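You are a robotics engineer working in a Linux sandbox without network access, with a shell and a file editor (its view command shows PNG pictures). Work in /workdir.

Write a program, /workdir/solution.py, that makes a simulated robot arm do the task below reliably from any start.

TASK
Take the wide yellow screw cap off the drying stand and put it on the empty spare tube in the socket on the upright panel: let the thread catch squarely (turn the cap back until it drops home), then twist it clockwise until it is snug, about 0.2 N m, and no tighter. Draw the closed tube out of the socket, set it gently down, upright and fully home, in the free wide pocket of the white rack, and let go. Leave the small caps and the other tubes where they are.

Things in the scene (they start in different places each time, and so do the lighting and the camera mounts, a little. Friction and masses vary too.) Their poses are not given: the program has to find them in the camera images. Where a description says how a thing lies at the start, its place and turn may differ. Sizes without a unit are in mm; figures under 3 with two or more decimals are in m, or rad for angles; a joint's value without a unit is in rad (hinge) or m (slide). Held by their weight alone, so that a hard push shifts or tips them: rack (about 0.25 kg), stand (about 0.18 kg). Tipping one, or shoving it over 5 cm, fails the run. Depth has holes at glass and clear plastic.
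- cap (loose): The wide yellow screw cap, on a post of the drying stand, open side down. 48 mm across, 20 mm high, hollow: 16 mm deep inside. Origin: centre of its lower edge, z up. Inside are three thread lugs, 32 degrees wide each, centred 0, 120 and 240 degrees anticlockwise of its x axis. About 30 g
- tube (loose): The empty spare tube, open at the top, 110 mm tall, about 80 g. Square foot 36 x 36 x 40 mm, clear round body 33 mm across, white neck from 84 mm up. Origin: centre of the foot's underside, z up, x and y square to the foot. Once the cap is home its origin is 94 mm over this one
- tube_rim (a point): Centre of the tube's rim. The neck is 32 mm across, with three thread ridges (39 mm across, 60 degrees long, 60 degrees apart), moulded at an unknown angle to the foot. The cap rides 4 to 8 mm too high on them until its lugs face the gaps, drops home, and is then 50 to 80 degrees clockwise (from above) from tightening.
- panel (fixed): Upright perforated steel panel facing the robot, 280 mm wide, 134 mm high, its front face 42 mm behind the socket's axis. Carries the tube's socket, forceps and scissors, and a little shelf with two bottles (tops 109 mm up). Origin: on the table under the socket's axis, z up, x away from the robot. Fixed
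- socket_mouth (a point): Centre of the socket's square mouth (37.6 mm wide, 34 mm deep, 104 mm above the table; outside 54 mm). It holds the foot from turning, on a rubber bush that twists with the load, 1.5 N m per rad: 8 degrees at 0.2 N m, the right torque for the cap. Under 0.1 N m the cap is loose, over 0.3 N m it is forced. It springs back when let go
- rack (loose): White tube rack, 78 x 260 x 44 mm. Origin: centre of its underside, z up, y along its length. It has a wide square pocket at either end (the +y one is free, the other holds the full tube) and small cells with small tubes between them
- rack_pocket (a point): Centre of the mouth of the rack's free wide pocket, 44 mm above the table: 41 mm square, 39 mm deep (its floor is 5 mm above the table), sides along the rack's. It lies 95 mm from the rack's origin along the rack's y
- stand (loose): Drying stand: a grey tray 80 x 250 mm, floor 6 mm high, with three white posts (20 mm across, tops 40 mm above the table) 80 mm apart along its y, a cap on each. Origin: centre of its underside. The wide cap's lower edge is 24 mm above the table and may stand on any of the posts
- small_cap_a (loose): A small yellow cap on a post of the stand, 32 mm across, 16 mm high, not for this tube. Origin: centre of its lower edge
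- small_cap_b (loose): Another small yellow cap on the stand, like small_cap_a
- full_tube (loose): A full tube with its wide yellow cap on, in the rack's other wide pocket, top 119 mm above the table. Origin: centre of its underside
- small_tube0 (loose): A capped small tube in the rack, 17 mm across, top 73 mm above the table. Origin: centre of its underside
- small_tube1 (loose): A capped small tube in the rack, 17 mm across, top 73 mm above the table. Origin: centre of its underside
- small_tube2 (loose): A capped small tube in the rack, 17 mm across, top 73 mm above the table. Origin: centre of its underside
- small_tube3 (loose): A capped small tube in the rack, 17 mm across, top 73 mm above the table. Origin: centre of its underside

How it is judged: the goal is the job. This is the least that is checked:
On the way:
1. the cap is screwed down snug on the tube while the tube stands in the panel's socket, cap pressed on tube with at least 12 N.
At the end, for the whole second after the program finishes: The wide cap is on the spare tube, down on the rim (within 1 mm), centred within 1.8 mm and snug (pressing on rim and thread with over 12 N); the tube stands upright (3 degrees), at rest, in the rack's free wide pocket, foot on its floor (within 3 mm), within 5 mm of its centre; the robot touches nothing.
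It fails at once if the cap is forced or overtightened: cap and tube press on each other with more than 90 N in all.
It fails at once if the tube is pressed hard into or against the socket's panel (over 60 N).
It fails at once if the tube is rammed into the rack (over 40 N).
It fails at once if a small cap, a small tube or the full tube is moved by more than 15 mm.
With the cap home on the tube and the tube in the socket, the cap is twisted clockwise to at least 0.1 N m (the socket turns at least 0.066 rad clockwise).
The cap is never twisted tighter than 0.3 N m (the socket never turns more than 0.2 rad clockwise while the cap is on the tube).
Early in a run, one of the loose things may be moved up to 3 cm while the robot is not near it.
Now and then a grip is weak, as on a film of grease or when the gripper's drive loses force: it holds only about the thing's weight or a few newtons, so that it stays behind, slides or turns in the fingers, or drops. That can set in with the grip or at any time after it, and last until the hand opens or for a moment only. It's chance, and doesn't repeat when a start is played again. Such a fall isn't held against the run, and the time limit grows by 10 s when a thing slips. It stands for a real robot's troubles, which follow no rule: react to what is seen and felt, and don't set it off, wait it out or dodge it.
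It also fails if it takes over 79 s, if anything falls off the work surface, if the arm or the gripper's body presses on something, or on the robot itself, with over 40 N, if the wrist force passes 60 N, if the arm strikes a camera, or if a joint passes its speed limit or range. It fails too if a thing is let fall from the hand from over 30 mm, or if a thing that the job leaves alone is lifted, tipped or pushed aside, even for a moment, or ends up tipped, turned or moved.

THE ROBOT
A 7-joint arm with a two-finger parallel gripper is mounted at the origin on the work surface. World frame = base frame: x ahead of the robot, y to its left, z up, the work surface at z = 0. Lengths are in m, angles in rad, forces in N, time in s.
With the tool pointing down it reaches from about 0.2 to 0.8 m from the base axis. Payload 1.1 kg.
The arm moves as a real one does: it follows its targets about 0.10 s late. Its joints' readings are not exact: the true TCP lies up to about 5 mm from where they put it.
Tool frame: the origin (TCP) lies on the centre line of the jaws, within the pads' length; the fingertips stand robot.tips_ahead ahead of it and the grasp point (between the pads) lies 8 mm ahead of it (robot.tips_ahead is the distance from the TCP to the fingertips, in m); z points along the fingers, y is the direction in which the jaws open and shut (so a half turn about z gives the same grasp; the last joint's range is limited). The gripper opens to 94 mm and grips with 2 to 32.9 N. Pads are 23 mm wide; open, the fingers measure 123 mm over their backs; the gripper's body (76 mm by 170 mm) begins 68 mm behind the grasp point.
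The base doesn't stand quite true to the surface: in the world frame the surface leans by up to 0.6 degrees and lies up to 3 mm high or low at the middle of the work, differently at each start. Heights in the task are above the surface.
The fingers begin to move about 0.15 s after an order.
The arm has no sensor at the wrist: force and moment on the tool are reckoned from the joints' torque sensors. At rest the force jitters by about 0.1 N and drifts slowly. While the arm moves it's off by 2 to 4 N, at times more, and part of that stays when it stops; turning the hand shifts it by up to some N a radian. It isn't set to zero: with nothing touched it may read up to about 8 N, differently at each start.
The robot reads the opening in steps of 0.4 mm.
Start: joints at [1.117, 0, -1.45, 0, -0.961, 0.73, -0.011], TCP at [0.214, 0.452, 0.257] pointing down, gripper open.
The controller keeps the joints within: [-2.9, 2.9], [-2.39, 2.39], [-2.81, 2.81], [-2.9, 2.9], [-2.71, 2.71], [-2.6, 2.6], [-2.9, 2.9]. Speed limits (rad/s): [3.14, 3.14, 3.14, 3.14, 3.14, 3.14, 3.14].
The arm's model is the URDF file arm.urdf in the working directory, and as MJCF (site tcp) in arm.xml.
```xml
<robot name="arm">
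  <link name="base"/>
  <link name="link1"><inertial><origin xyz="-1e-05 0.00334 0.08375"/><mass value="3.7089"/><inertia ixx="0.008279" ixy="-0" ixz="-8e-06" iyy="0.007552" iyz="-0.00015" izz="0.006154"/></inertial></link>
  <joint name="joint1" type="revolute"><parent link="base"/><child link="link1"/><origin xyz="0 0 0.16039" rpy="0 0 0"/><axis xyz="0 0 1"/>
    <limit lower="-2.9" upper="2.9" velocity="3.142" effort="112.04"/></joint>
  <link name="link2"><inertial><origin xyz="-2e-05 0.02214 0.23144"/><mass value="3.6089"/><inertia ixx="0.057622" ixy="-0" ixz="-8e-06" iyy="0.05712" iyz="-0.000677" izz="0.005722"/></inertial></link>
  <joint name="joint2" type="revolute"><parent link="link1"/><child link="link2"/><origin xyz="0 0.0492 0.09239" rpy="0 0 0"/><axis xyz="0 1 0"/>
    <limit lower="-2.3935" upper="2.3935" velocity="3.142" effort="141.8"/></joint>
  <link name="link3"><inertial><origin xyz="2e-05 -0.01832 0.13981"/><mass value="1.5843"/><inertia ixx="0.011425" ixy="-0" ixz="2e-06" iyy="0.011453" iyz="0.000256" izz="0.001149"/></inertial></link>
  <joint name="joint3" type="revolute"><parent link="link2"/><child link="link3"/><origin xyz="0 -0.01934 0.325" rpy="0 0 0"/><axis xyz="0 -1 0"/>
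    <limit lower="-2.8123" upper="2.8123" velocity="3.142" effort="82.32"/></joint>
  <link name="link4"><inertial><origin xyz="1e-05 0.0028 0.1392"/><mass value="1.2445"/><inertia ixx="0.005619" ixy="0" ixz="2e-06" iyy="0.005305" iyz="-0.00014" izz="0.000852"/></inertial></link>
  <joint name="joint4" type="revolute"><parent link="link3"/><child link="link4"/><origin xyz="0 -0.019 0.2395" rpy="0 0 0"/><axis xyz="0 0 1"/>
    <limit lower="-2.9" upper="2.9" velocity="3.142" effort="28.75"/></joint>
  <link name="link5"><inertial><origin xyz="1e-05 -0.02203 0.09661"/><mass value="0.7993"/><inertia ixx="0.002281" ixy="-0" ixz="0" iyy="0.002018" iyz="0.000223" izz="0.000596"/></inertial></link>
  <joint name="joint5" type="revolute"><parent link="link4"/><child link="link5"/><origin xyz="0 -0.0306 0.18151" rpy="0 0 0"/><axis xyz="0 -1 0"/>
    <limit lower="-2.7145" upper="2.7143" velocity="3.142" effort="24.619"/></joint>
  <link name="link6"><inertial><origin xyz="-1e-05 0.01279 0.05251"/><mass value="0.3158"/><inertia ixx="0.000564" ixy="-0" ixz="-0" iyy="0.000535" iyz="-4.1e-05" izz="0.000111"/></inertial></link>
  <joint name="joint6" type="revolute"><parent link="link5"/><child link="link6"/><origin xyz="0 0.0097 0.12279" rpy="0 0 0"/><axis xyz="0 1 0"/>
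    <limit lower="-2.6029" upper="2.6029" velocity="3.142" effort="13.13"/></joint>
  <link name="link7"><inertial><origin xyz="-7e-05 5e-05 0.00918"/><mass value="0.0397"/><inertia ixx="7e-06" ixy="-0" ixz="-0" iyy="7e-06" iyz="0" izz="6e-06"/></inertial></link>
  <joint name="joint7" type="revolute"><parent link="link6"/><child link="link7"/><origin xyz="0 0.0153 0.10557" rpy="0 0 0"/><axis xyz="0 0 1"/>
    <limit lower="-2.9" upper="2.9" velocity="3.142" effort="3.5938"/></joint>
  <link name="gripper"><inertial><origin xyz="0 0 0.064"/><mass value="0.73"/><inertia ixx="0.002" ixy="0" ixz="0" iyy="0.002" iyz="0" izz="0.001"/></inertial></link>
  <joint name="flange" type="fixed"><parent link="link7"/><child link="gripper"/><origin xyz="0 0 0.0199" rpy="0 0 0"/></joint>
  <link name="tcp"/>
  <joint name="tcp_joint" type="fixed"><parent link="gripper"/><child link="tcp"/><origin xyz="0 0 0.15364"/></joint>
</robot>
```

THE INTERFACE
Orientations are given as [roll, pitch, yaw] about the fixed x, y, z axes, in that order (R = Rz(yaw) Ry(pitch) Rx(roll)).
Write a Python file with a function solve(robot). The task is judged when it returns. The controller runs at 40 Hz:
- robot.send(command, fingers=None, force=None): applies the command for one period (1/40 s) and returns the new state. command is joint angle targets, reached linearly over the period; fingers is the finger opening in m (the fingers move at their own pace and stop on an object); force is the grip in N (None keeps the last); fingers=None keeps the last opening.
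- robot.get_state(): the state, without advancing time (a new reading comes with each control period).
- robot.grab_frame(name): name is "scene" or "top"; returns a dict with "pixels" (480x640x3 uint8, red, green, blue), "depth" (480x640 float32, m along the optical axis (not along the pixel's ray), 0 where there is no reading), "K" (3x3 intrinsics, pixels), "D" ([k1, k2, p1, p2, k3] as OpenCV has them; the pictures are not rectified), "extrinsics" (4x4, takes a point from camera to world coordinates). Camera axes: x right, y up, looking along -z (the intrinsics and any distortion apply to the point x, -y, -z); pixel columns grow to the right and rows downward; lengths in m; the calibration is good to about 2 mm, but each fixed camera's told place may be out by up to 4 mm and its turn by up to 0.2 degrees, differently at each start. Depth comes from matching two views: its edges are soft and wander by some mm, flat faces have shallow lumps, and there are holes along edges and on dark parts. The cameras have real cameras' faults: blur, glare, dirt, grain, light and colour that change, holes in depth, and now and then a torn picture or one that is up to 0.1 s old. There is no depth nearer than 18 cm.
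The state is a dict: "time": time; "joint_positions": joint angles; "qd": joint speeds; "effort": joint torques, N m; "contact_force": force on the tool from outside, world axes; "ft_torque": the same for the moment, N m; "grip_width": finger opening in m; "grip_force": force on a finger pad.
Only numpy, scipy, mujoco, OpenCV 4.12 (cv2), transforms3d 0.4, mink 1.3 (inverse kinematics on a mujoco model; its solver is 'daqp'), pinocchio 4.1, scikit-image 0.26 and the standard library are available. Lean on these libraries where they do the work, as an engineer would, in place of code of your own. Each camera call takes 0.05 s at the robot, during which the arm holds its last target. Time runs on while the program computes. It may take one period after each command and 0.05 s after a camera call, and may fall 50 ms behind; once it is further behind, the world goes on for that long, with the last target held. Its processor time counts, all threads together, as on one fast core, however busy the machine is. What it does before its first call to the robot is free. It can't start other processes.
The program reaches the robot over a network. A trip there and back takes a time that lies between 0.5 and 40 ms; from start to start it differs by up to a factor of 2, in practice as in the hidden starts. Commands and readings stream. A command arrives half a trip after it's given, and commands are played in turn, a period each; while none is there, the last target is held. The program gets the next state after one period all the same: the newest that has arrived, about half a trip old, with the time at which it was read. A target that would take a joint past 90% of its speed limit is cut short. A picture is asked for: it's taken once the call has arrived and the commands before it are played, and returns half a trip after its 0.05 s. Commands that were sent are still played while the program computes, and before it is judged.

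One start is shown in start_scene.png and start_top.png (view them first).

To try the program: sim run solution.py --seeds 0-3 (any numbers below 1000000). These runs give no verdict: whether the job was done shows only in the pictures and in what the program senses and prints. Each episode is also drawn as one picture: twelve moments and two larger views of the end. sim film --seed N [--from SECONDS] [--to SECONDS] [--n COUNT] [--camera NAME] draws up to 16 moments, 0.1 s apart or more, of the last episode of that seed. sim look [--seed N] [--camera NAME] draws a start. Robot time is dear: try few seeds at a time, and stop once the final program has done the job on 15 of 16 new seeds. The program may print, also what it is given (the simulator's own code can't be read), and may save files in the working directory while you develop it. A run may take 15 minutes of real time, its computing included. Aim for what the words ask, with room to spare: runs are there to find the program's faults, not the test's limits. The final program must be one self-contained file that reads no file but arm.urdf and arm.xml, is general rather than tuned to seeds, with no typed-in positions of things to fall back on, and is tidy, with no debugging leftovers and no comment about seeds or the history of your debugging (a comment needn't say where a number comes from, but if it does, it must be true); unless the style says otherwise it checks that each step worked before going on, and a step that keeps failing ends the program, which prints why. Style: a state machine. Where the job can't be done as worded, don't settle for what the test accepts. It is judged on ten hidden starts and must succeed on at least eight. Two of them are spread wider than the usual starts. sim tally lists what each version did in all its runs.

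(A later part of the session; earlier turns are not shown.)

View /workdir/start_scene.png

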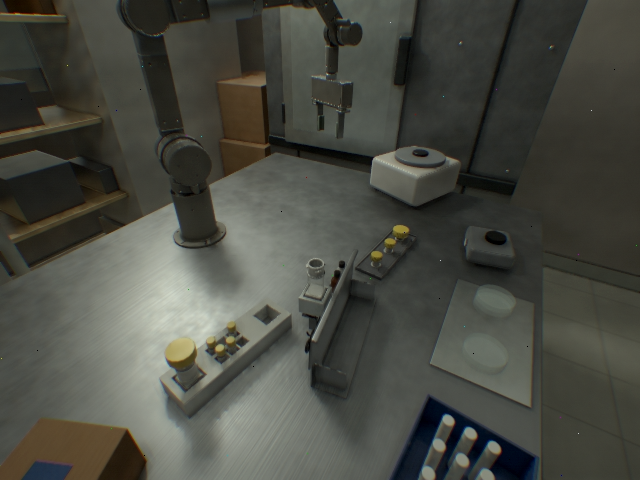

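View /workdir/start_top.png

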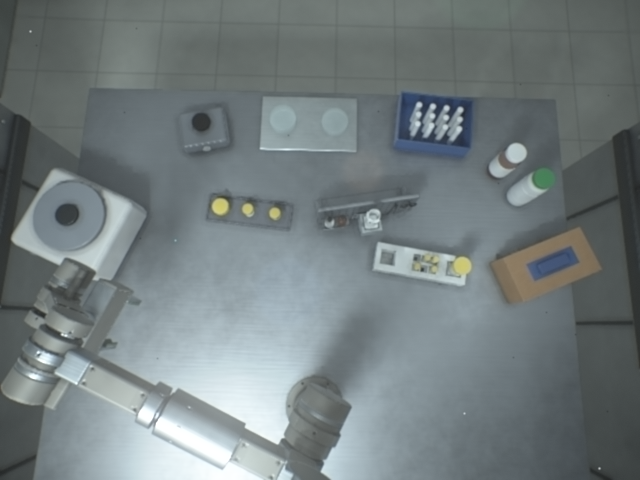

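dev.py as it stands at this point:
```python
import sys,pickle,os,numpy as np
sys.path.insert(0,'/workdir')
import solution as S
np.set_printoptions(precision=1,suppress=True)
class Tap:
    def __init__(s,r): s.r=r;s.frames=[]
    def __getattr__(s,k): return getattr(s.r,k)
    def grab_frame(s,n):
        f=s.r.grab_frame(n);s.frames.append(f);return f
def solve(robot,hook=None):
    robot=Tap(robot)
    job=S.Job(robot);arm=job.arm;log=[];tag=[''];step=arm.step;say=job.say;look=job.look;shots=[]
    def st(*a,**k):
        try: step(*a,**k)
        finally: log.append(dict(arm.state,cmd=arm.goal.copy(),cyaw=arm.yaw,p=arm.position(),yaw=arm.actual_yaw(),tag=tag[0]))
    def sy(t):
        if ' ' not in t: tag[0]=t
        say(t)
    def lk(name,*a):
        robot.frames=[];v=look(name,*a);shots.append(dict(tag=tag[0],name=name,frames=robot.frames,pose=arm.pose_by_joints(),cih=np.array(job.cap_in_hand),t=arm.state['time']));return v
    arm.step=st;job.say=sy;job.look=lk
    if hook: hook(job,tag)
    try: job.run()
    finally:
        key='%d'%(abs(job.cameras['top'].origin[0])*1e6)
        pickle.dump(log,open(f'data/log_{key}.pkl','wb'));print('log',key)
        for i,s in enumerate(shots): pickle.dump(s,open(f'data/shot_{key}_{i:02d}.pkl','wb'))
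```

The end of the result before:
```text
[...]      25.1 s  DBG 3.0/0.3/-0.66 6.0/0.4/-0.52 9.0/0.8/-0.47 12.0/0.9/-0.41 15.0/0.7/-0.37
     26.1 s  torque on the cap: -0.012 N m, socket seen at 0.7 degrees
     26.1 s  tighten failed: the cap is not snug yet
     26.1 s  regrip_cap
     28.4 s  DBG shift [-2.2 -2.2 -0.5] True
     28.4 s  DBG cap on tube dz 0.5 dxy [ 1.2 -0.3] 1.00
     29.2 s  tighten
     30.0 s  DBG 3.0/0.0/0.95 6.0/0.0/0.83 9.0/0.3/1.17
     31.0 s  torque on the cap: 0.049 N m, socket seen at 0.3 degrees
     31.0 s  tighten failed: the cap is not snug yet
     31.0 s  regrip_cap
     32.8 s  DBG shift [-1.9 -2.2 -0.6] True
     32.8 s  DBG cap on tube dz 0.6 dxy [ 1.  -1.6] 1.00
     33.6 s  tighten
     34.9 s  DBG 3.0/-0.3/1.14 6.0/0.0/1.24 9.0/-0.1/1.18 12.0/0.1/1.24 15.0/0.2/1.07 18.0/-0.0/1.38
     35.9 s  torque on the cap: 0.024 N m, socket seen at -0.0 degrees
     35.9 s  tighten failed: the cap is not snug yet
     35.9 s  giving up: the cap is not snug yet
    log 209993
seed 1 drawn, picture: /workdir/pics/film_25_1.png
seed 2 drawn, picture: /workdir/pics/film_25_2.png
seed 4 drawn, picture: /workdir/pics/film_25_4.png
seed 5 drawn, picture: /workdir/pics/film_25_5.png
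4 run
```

```bash
cd /workdir; sed -i 's/frames=robot.frames,/frames=list(robot.frames),/' dev.py; rm data/shot_*; python plot.py data/log_208964.pkl 17 35; mv p.png a.png; python plot.py data/log_209993.pkl 11 36; sim film --seed 4 --from 31.5 --to 34.2 --n 12
```

View /workdir/a.png

View /workdir/p.png

View /workdir/pics/film_25_4.png

```text
picture: /workdir/pics/part_0_4.png
```

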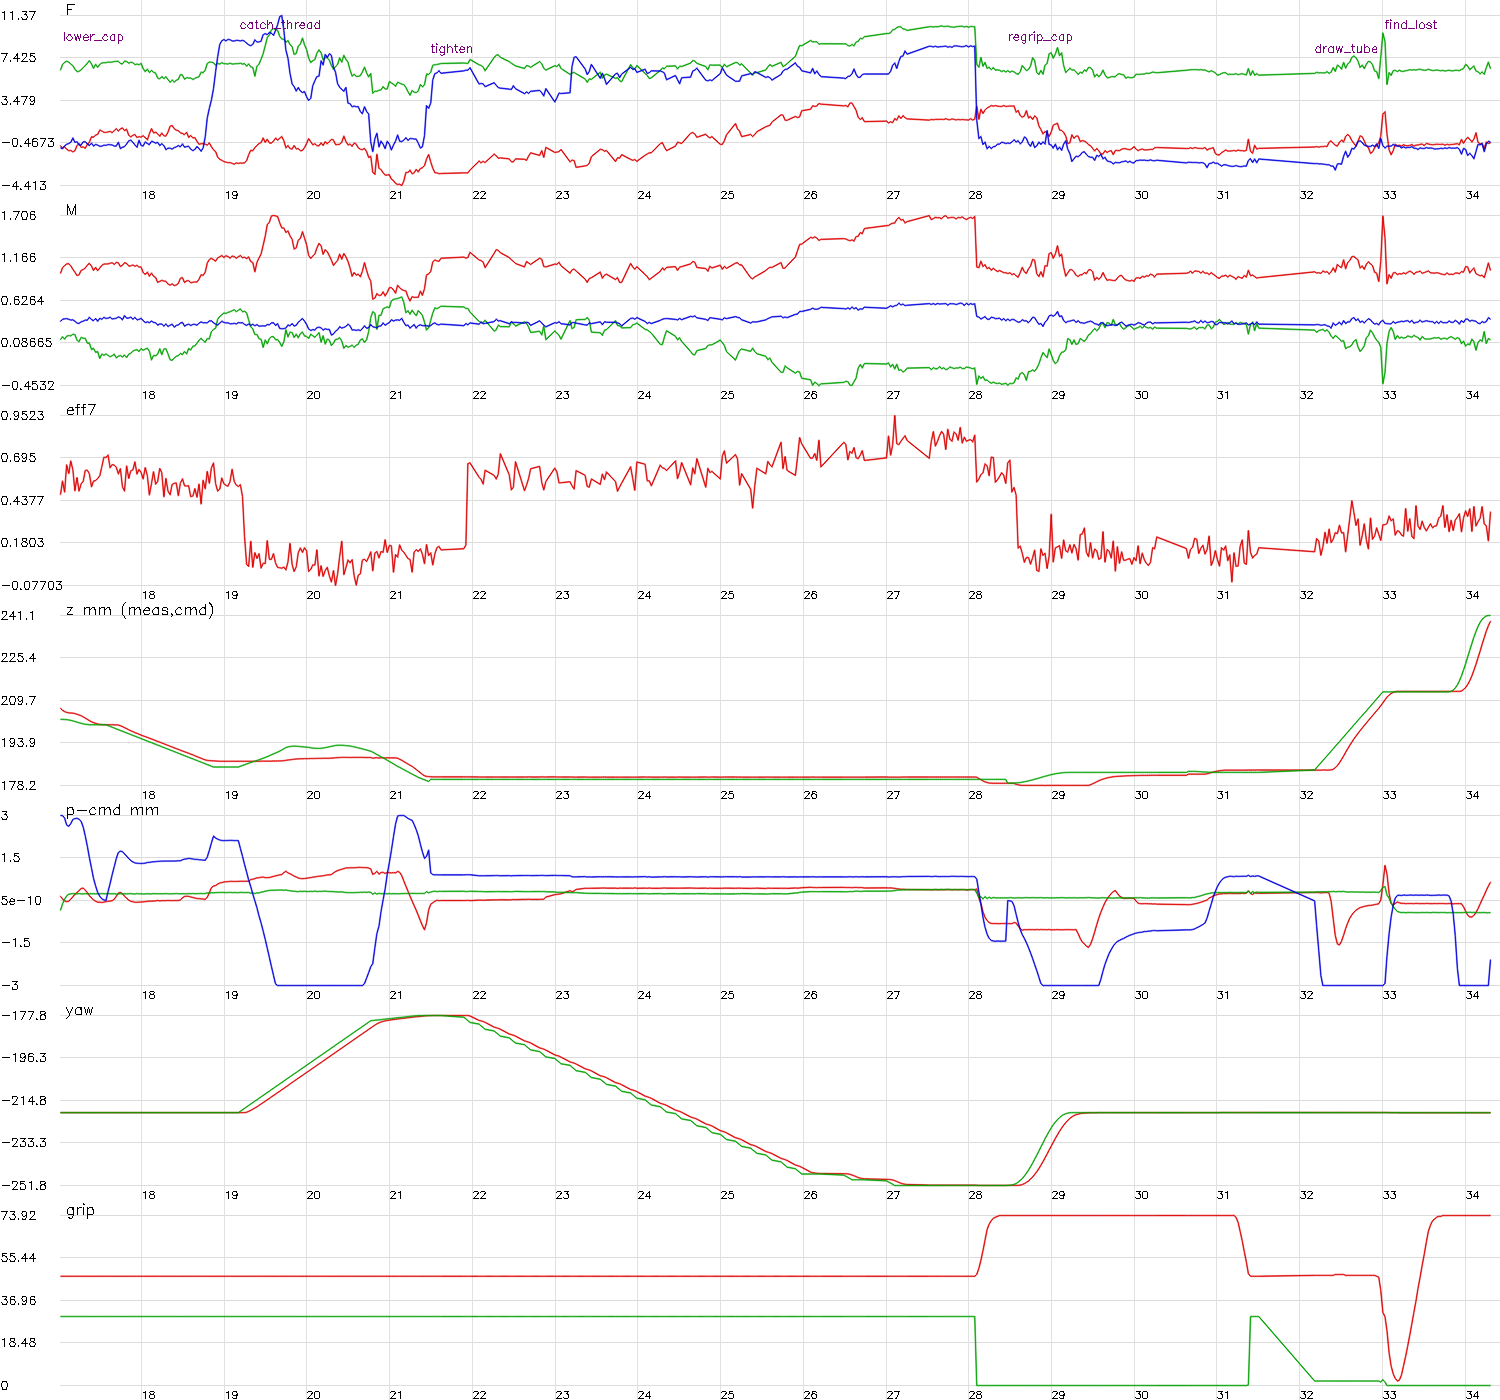

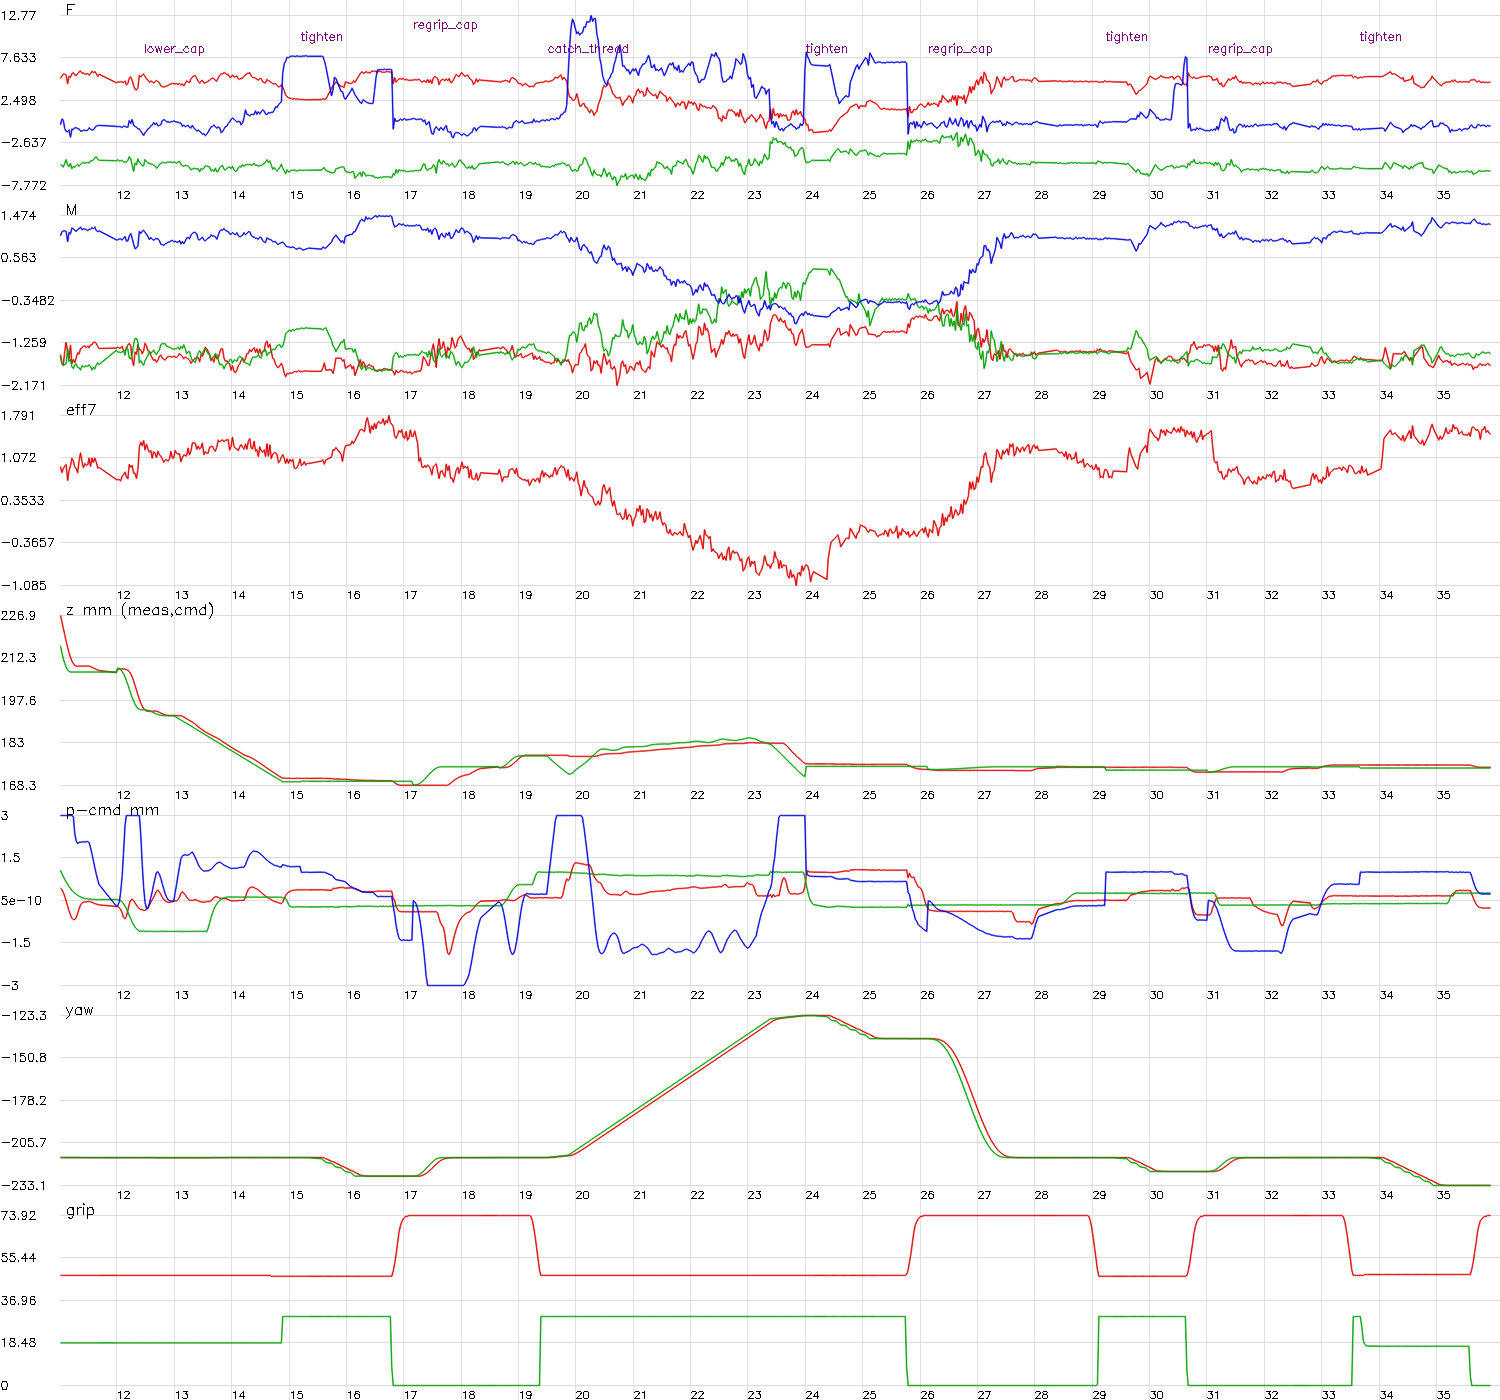

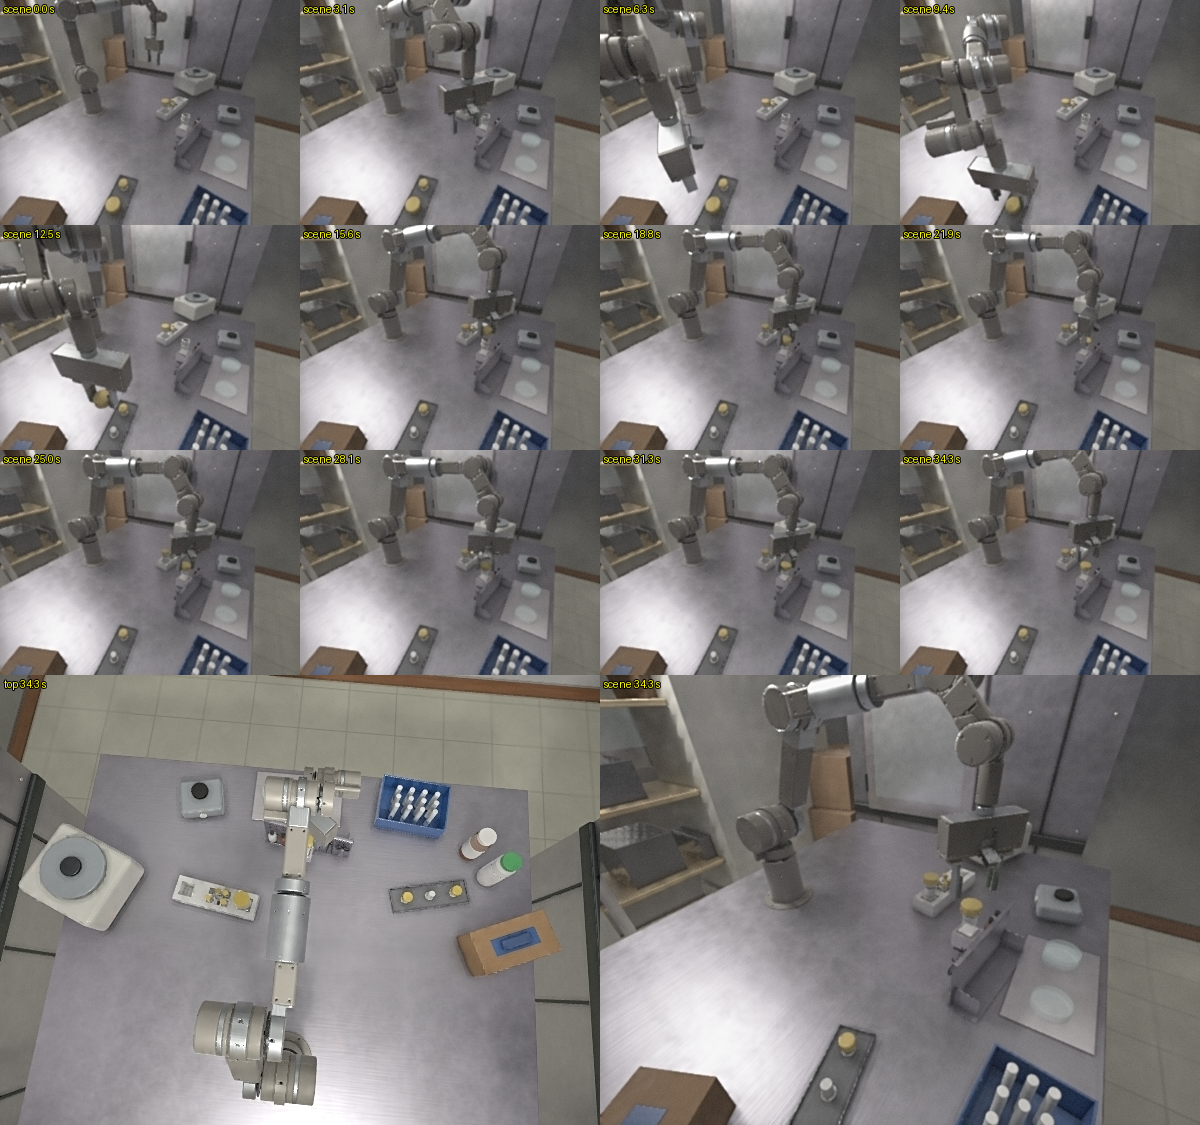

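```bash
cd /workdir; cat > t9.py <<'E'
import pickle,sys,numpy as np
np.set_printoptions(precision=2,suppress=True,linewidth=250)
for k in sys.argv[1:]:
    L=pickle.load(open(f'data/log_{k}.pkl','rb'));g=np.array([l['grip_force'] for l in L]);t=np.array([l['time'] for l in L])
    print(k,'weak:',[(round(t[i],1).item(),round(g[i],1).item(),L[i]['tag']) for i in range(1,len(L)) if abs(g[i]-g[i-1])>2.5])
    for i in range(1,len(L)-14):
        if g[i-1]>1 and g[i]<1 and L[i]['tag']=='tighten':
            W=L[i-12:i+14];print(' t',t[i],'Mz',np.array([l['ft_torque'][2] for l in W]));print('      z',np.array([l['p'][2]-W[0]['p'][2] for l in W])*1e3);print('      Fz',np.array([l['contact_force'][2] for l in W]))
E
python t9.py 209993 208964 208292 211331
```

```text
209993 weak: [(8.0, 30.0, 'pick_cap'), (8.2, 21.8, 'bring_cap'), (14.9, 30.0, 'lower_cap'), (16.8, 8.0, 'tighten'), (16.8, 0.0, 'tighten'), (19.4, 30.0, 'regrip_cap'), (25.8, 8.0, 'tighten'), (25.8, 0.0, 'tighten'), (29.1, 30.0, 'regrip_cap'), (30.6, 6.5, 'tighten'), (30.7, 0.0, 'tighten'), (33.5, 30.0, 'regrip_cap'), (33.7, 25.3, 'tighten'), (33.7, 19.5, 'tighten'), (35.6, 3.9, 'tighten'), (35.6, 0.0, 'tighten')]
 t 16.8083 Mz [1.47 1.44 1.47 1.46 1.46 1.46 1.45 1.46 1.46 1.45 1.47 1.45 1.31 1.23 1.25 1.26 1.3  1.28 1.27 1.29 1.26 1.25 1.26 1.25 1.25 1.25]
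      z [ 0.   -0.04 -0.04 -0.04 -0.04 -0.04 -0.04 -0.04 -0.04 -0.05 -0.04 -0.04 -0.39 -0.66 -1.06 -1.31 -1.5  -1.57 -1.59 -1.58 -1.58 -1.59 -1.58 -1.59 -1.58 -1.58]
      Fz [ 5.25  6.19  6.21  6.22  6.24  6.23  6.26  6.22  6.26  6.25  6.25  6.21 -0.94  0.35 -0.01  0.01  0.07  0.24  0.12  0.22  0.32  0.13  0.18  0.19  0.21  0.28]
 t 25.7833 Mz [-0.39 -0.39 -0.39 -0.38 -0.38 -0.38 -0.37 -0.4  -0.38 -0.4  -0.4  -0.38 -0.51 -0.54 -0.44 -0.42 -0.44 -0.4  -0.39 -0.38 -0.38 -0.38 -0.36 -0.38 -0.34 -0.38]
      z [ 0.   -0.01 -0.   -0.01 -0.01 -0.01 -0.01 -0.   -0.   -0.   -0.   -0.01 -0.39 -0.46 -0.74 -0.97 -1.12 -1.33 -1.41 -1.53 -1.57 -1.62 -1.66 -1.71 -1.74 -1.77]
      Fz [ 7.11  7.12  7.07  7.1   7.14  7.12  7.06  7.13  7.14  7.14  7.15  6.97 -1.56 -0.31 -0.23 -0.38 -0.05 -0.83 -0.07 -0.6  -0.46 -0.8  -0.45 -0.03 -0.31 -0.45]
 t 30.6667 Mz [1.29 1.27 1.33 1.33 1.33 1.35 1.35 1.32 1.34 1.34 1.34 1.32 1.32 1.24 1.24 1.23 1.2  1.22 1.21 1.22 1.22 1.24 1.25 1.25 1.26 1.23]
      z [ 0.   -0.01 -0.07 -0.08 -0.09 -0.09 -0.08 -0.07 -0.07 -0.11 -0.12 -0.13 -0.5  -0.76 -1.13 -1.39 -1.55 -1.66 -1.69 -1.71 -1.7  -1.7  -1.7  -1.7  -1.71 -1.71]
      Fz [ 0.18  1.34  3.66  4.5   4.52  4.52  4.45  4.36  4.44  6.73  7.76  7.59 -0.81 -0.3  -1.16 -1.05 -1.   -1.09 -0.82 -1.01 -0.87 -0.96 -1.02 -1.08 -1.17 -1.13]
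208964 weak: [(11.4, 30.0, 'pick_cap'), (28.1, 0.0, 'tighten'), (31.4, 30.0, 'regrip_cap'), (32.2, 2.0, 'draw_tube')]
 t 28.0917 Mz [0.58 0.58 0.57 0.58 0.59 0.59 0.56 0.59 0.57 0.59 0.58 0.58 0.42 0.41 0.39 0.41 0.42 0.39 0.39 0.41 0.41 0.4  0.4  0.4  0.38 0.39]
      z [ 0.   -0.   -0.   -0.01 -0.   -0.   -0.01 -0.01 -0.01 -0.01 -0.01 -0.01 -0.1  -0.56 -0.97 -1.45 -1.79 -2.04 -2.19 -2.26 -2.29 -2.29 -2.29 -2.29 -2.29 -2.29]
      Fz [ 8.41  8.53  8.54  8.53  8.49  8.46  8.49  8.57  8.46  8.54  8.49  8.52  1.65 -0.05  0.12 -0.61 -0.39 -1.01 -0.79 -0.98 -0.83 -0.78 -0.58 -0.57 -0.41 -0.44]
208292 weak: [(8.5, 30.4, 'pick_cap'), (24.3, 0.0, 'tighten'), (27.2, 30.3, 'regrip_cap'), (36.2, 0.0, 'let_go')]
 t 24.3417 Mz [ 0.11  0.12  0.12  0.13  0.12  0.12  0.13  0.14  0.11  0.11  0.1   0.13 -0.15 -0.14 -0.13 -0.13 -0.09 -0.07 -0.08 -0.09 -0.09 -0.11 -0.09 -0.09 -0.1  -0.1 ]
      z [ 0.   -0.    0.01 -0.    0.   -0.    0.   -0.01  0.   -0.01  0.   -0.   -0.21 -0.55 -0.87 -1.18 -1.33 -1.47 -1.51 -1.52 -1.52 -1.52 -1.54 -1.52 -1.52 -1.53]
      Fz [ 5.82  5.8   5.84  5.81  5.85  5.83  5.83  5.82  5.83  5.78  5.84  5.8  -1.29 -1.75 -1.93 -2.29 -2.   -2.27 -2.17 -2.24 -2.04 -1.97 -2.06 -1.99 -1.98 -2.  ]
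211331 weak: [(8.8, 30.0, 'pick_cap'), (26.9, 7.9, 'tighten'), (26.9, 0.0, 'tighten'), (29.9, 30.0, 'regrip_cap'), (39.0, 8.1, 'let_go'), (39.0, 0.0, 'let_go')]
 t 26.8917 Mz [0.6  0.62 0.62 0.61 0.6  0.62 0.62 0.61 0.61 0.61 0.6  0.61 0.36 0.39 0.42 0.43 0.41 0.39 0.38 0.4  0.4  0.41 0.41 0.41 0.4  0.4 ]
      z [ 0.   -0.01 -0.   -0.   -0.    0.   -0.   -0.   -0.01  0.   -0.    0.   -0.32 -0.52 -0.83 -1.04 -1.21 -1.35 -1.4  -1.47 -1.47 -1.49 -1.49 -1.49 -1.49 -1.49]
      Fz [ 7.47  7.42  7.45  7.52  7.52  7.41  7.4   7.49  7.49  7.46  7.46  7.2  -1.88 -1.3  -2.09 -2.03 -1.93 -2.1  -1.6  -1.77 -1.7  -1.69 -1.77 -1.69 -1.72 -1.75]
```

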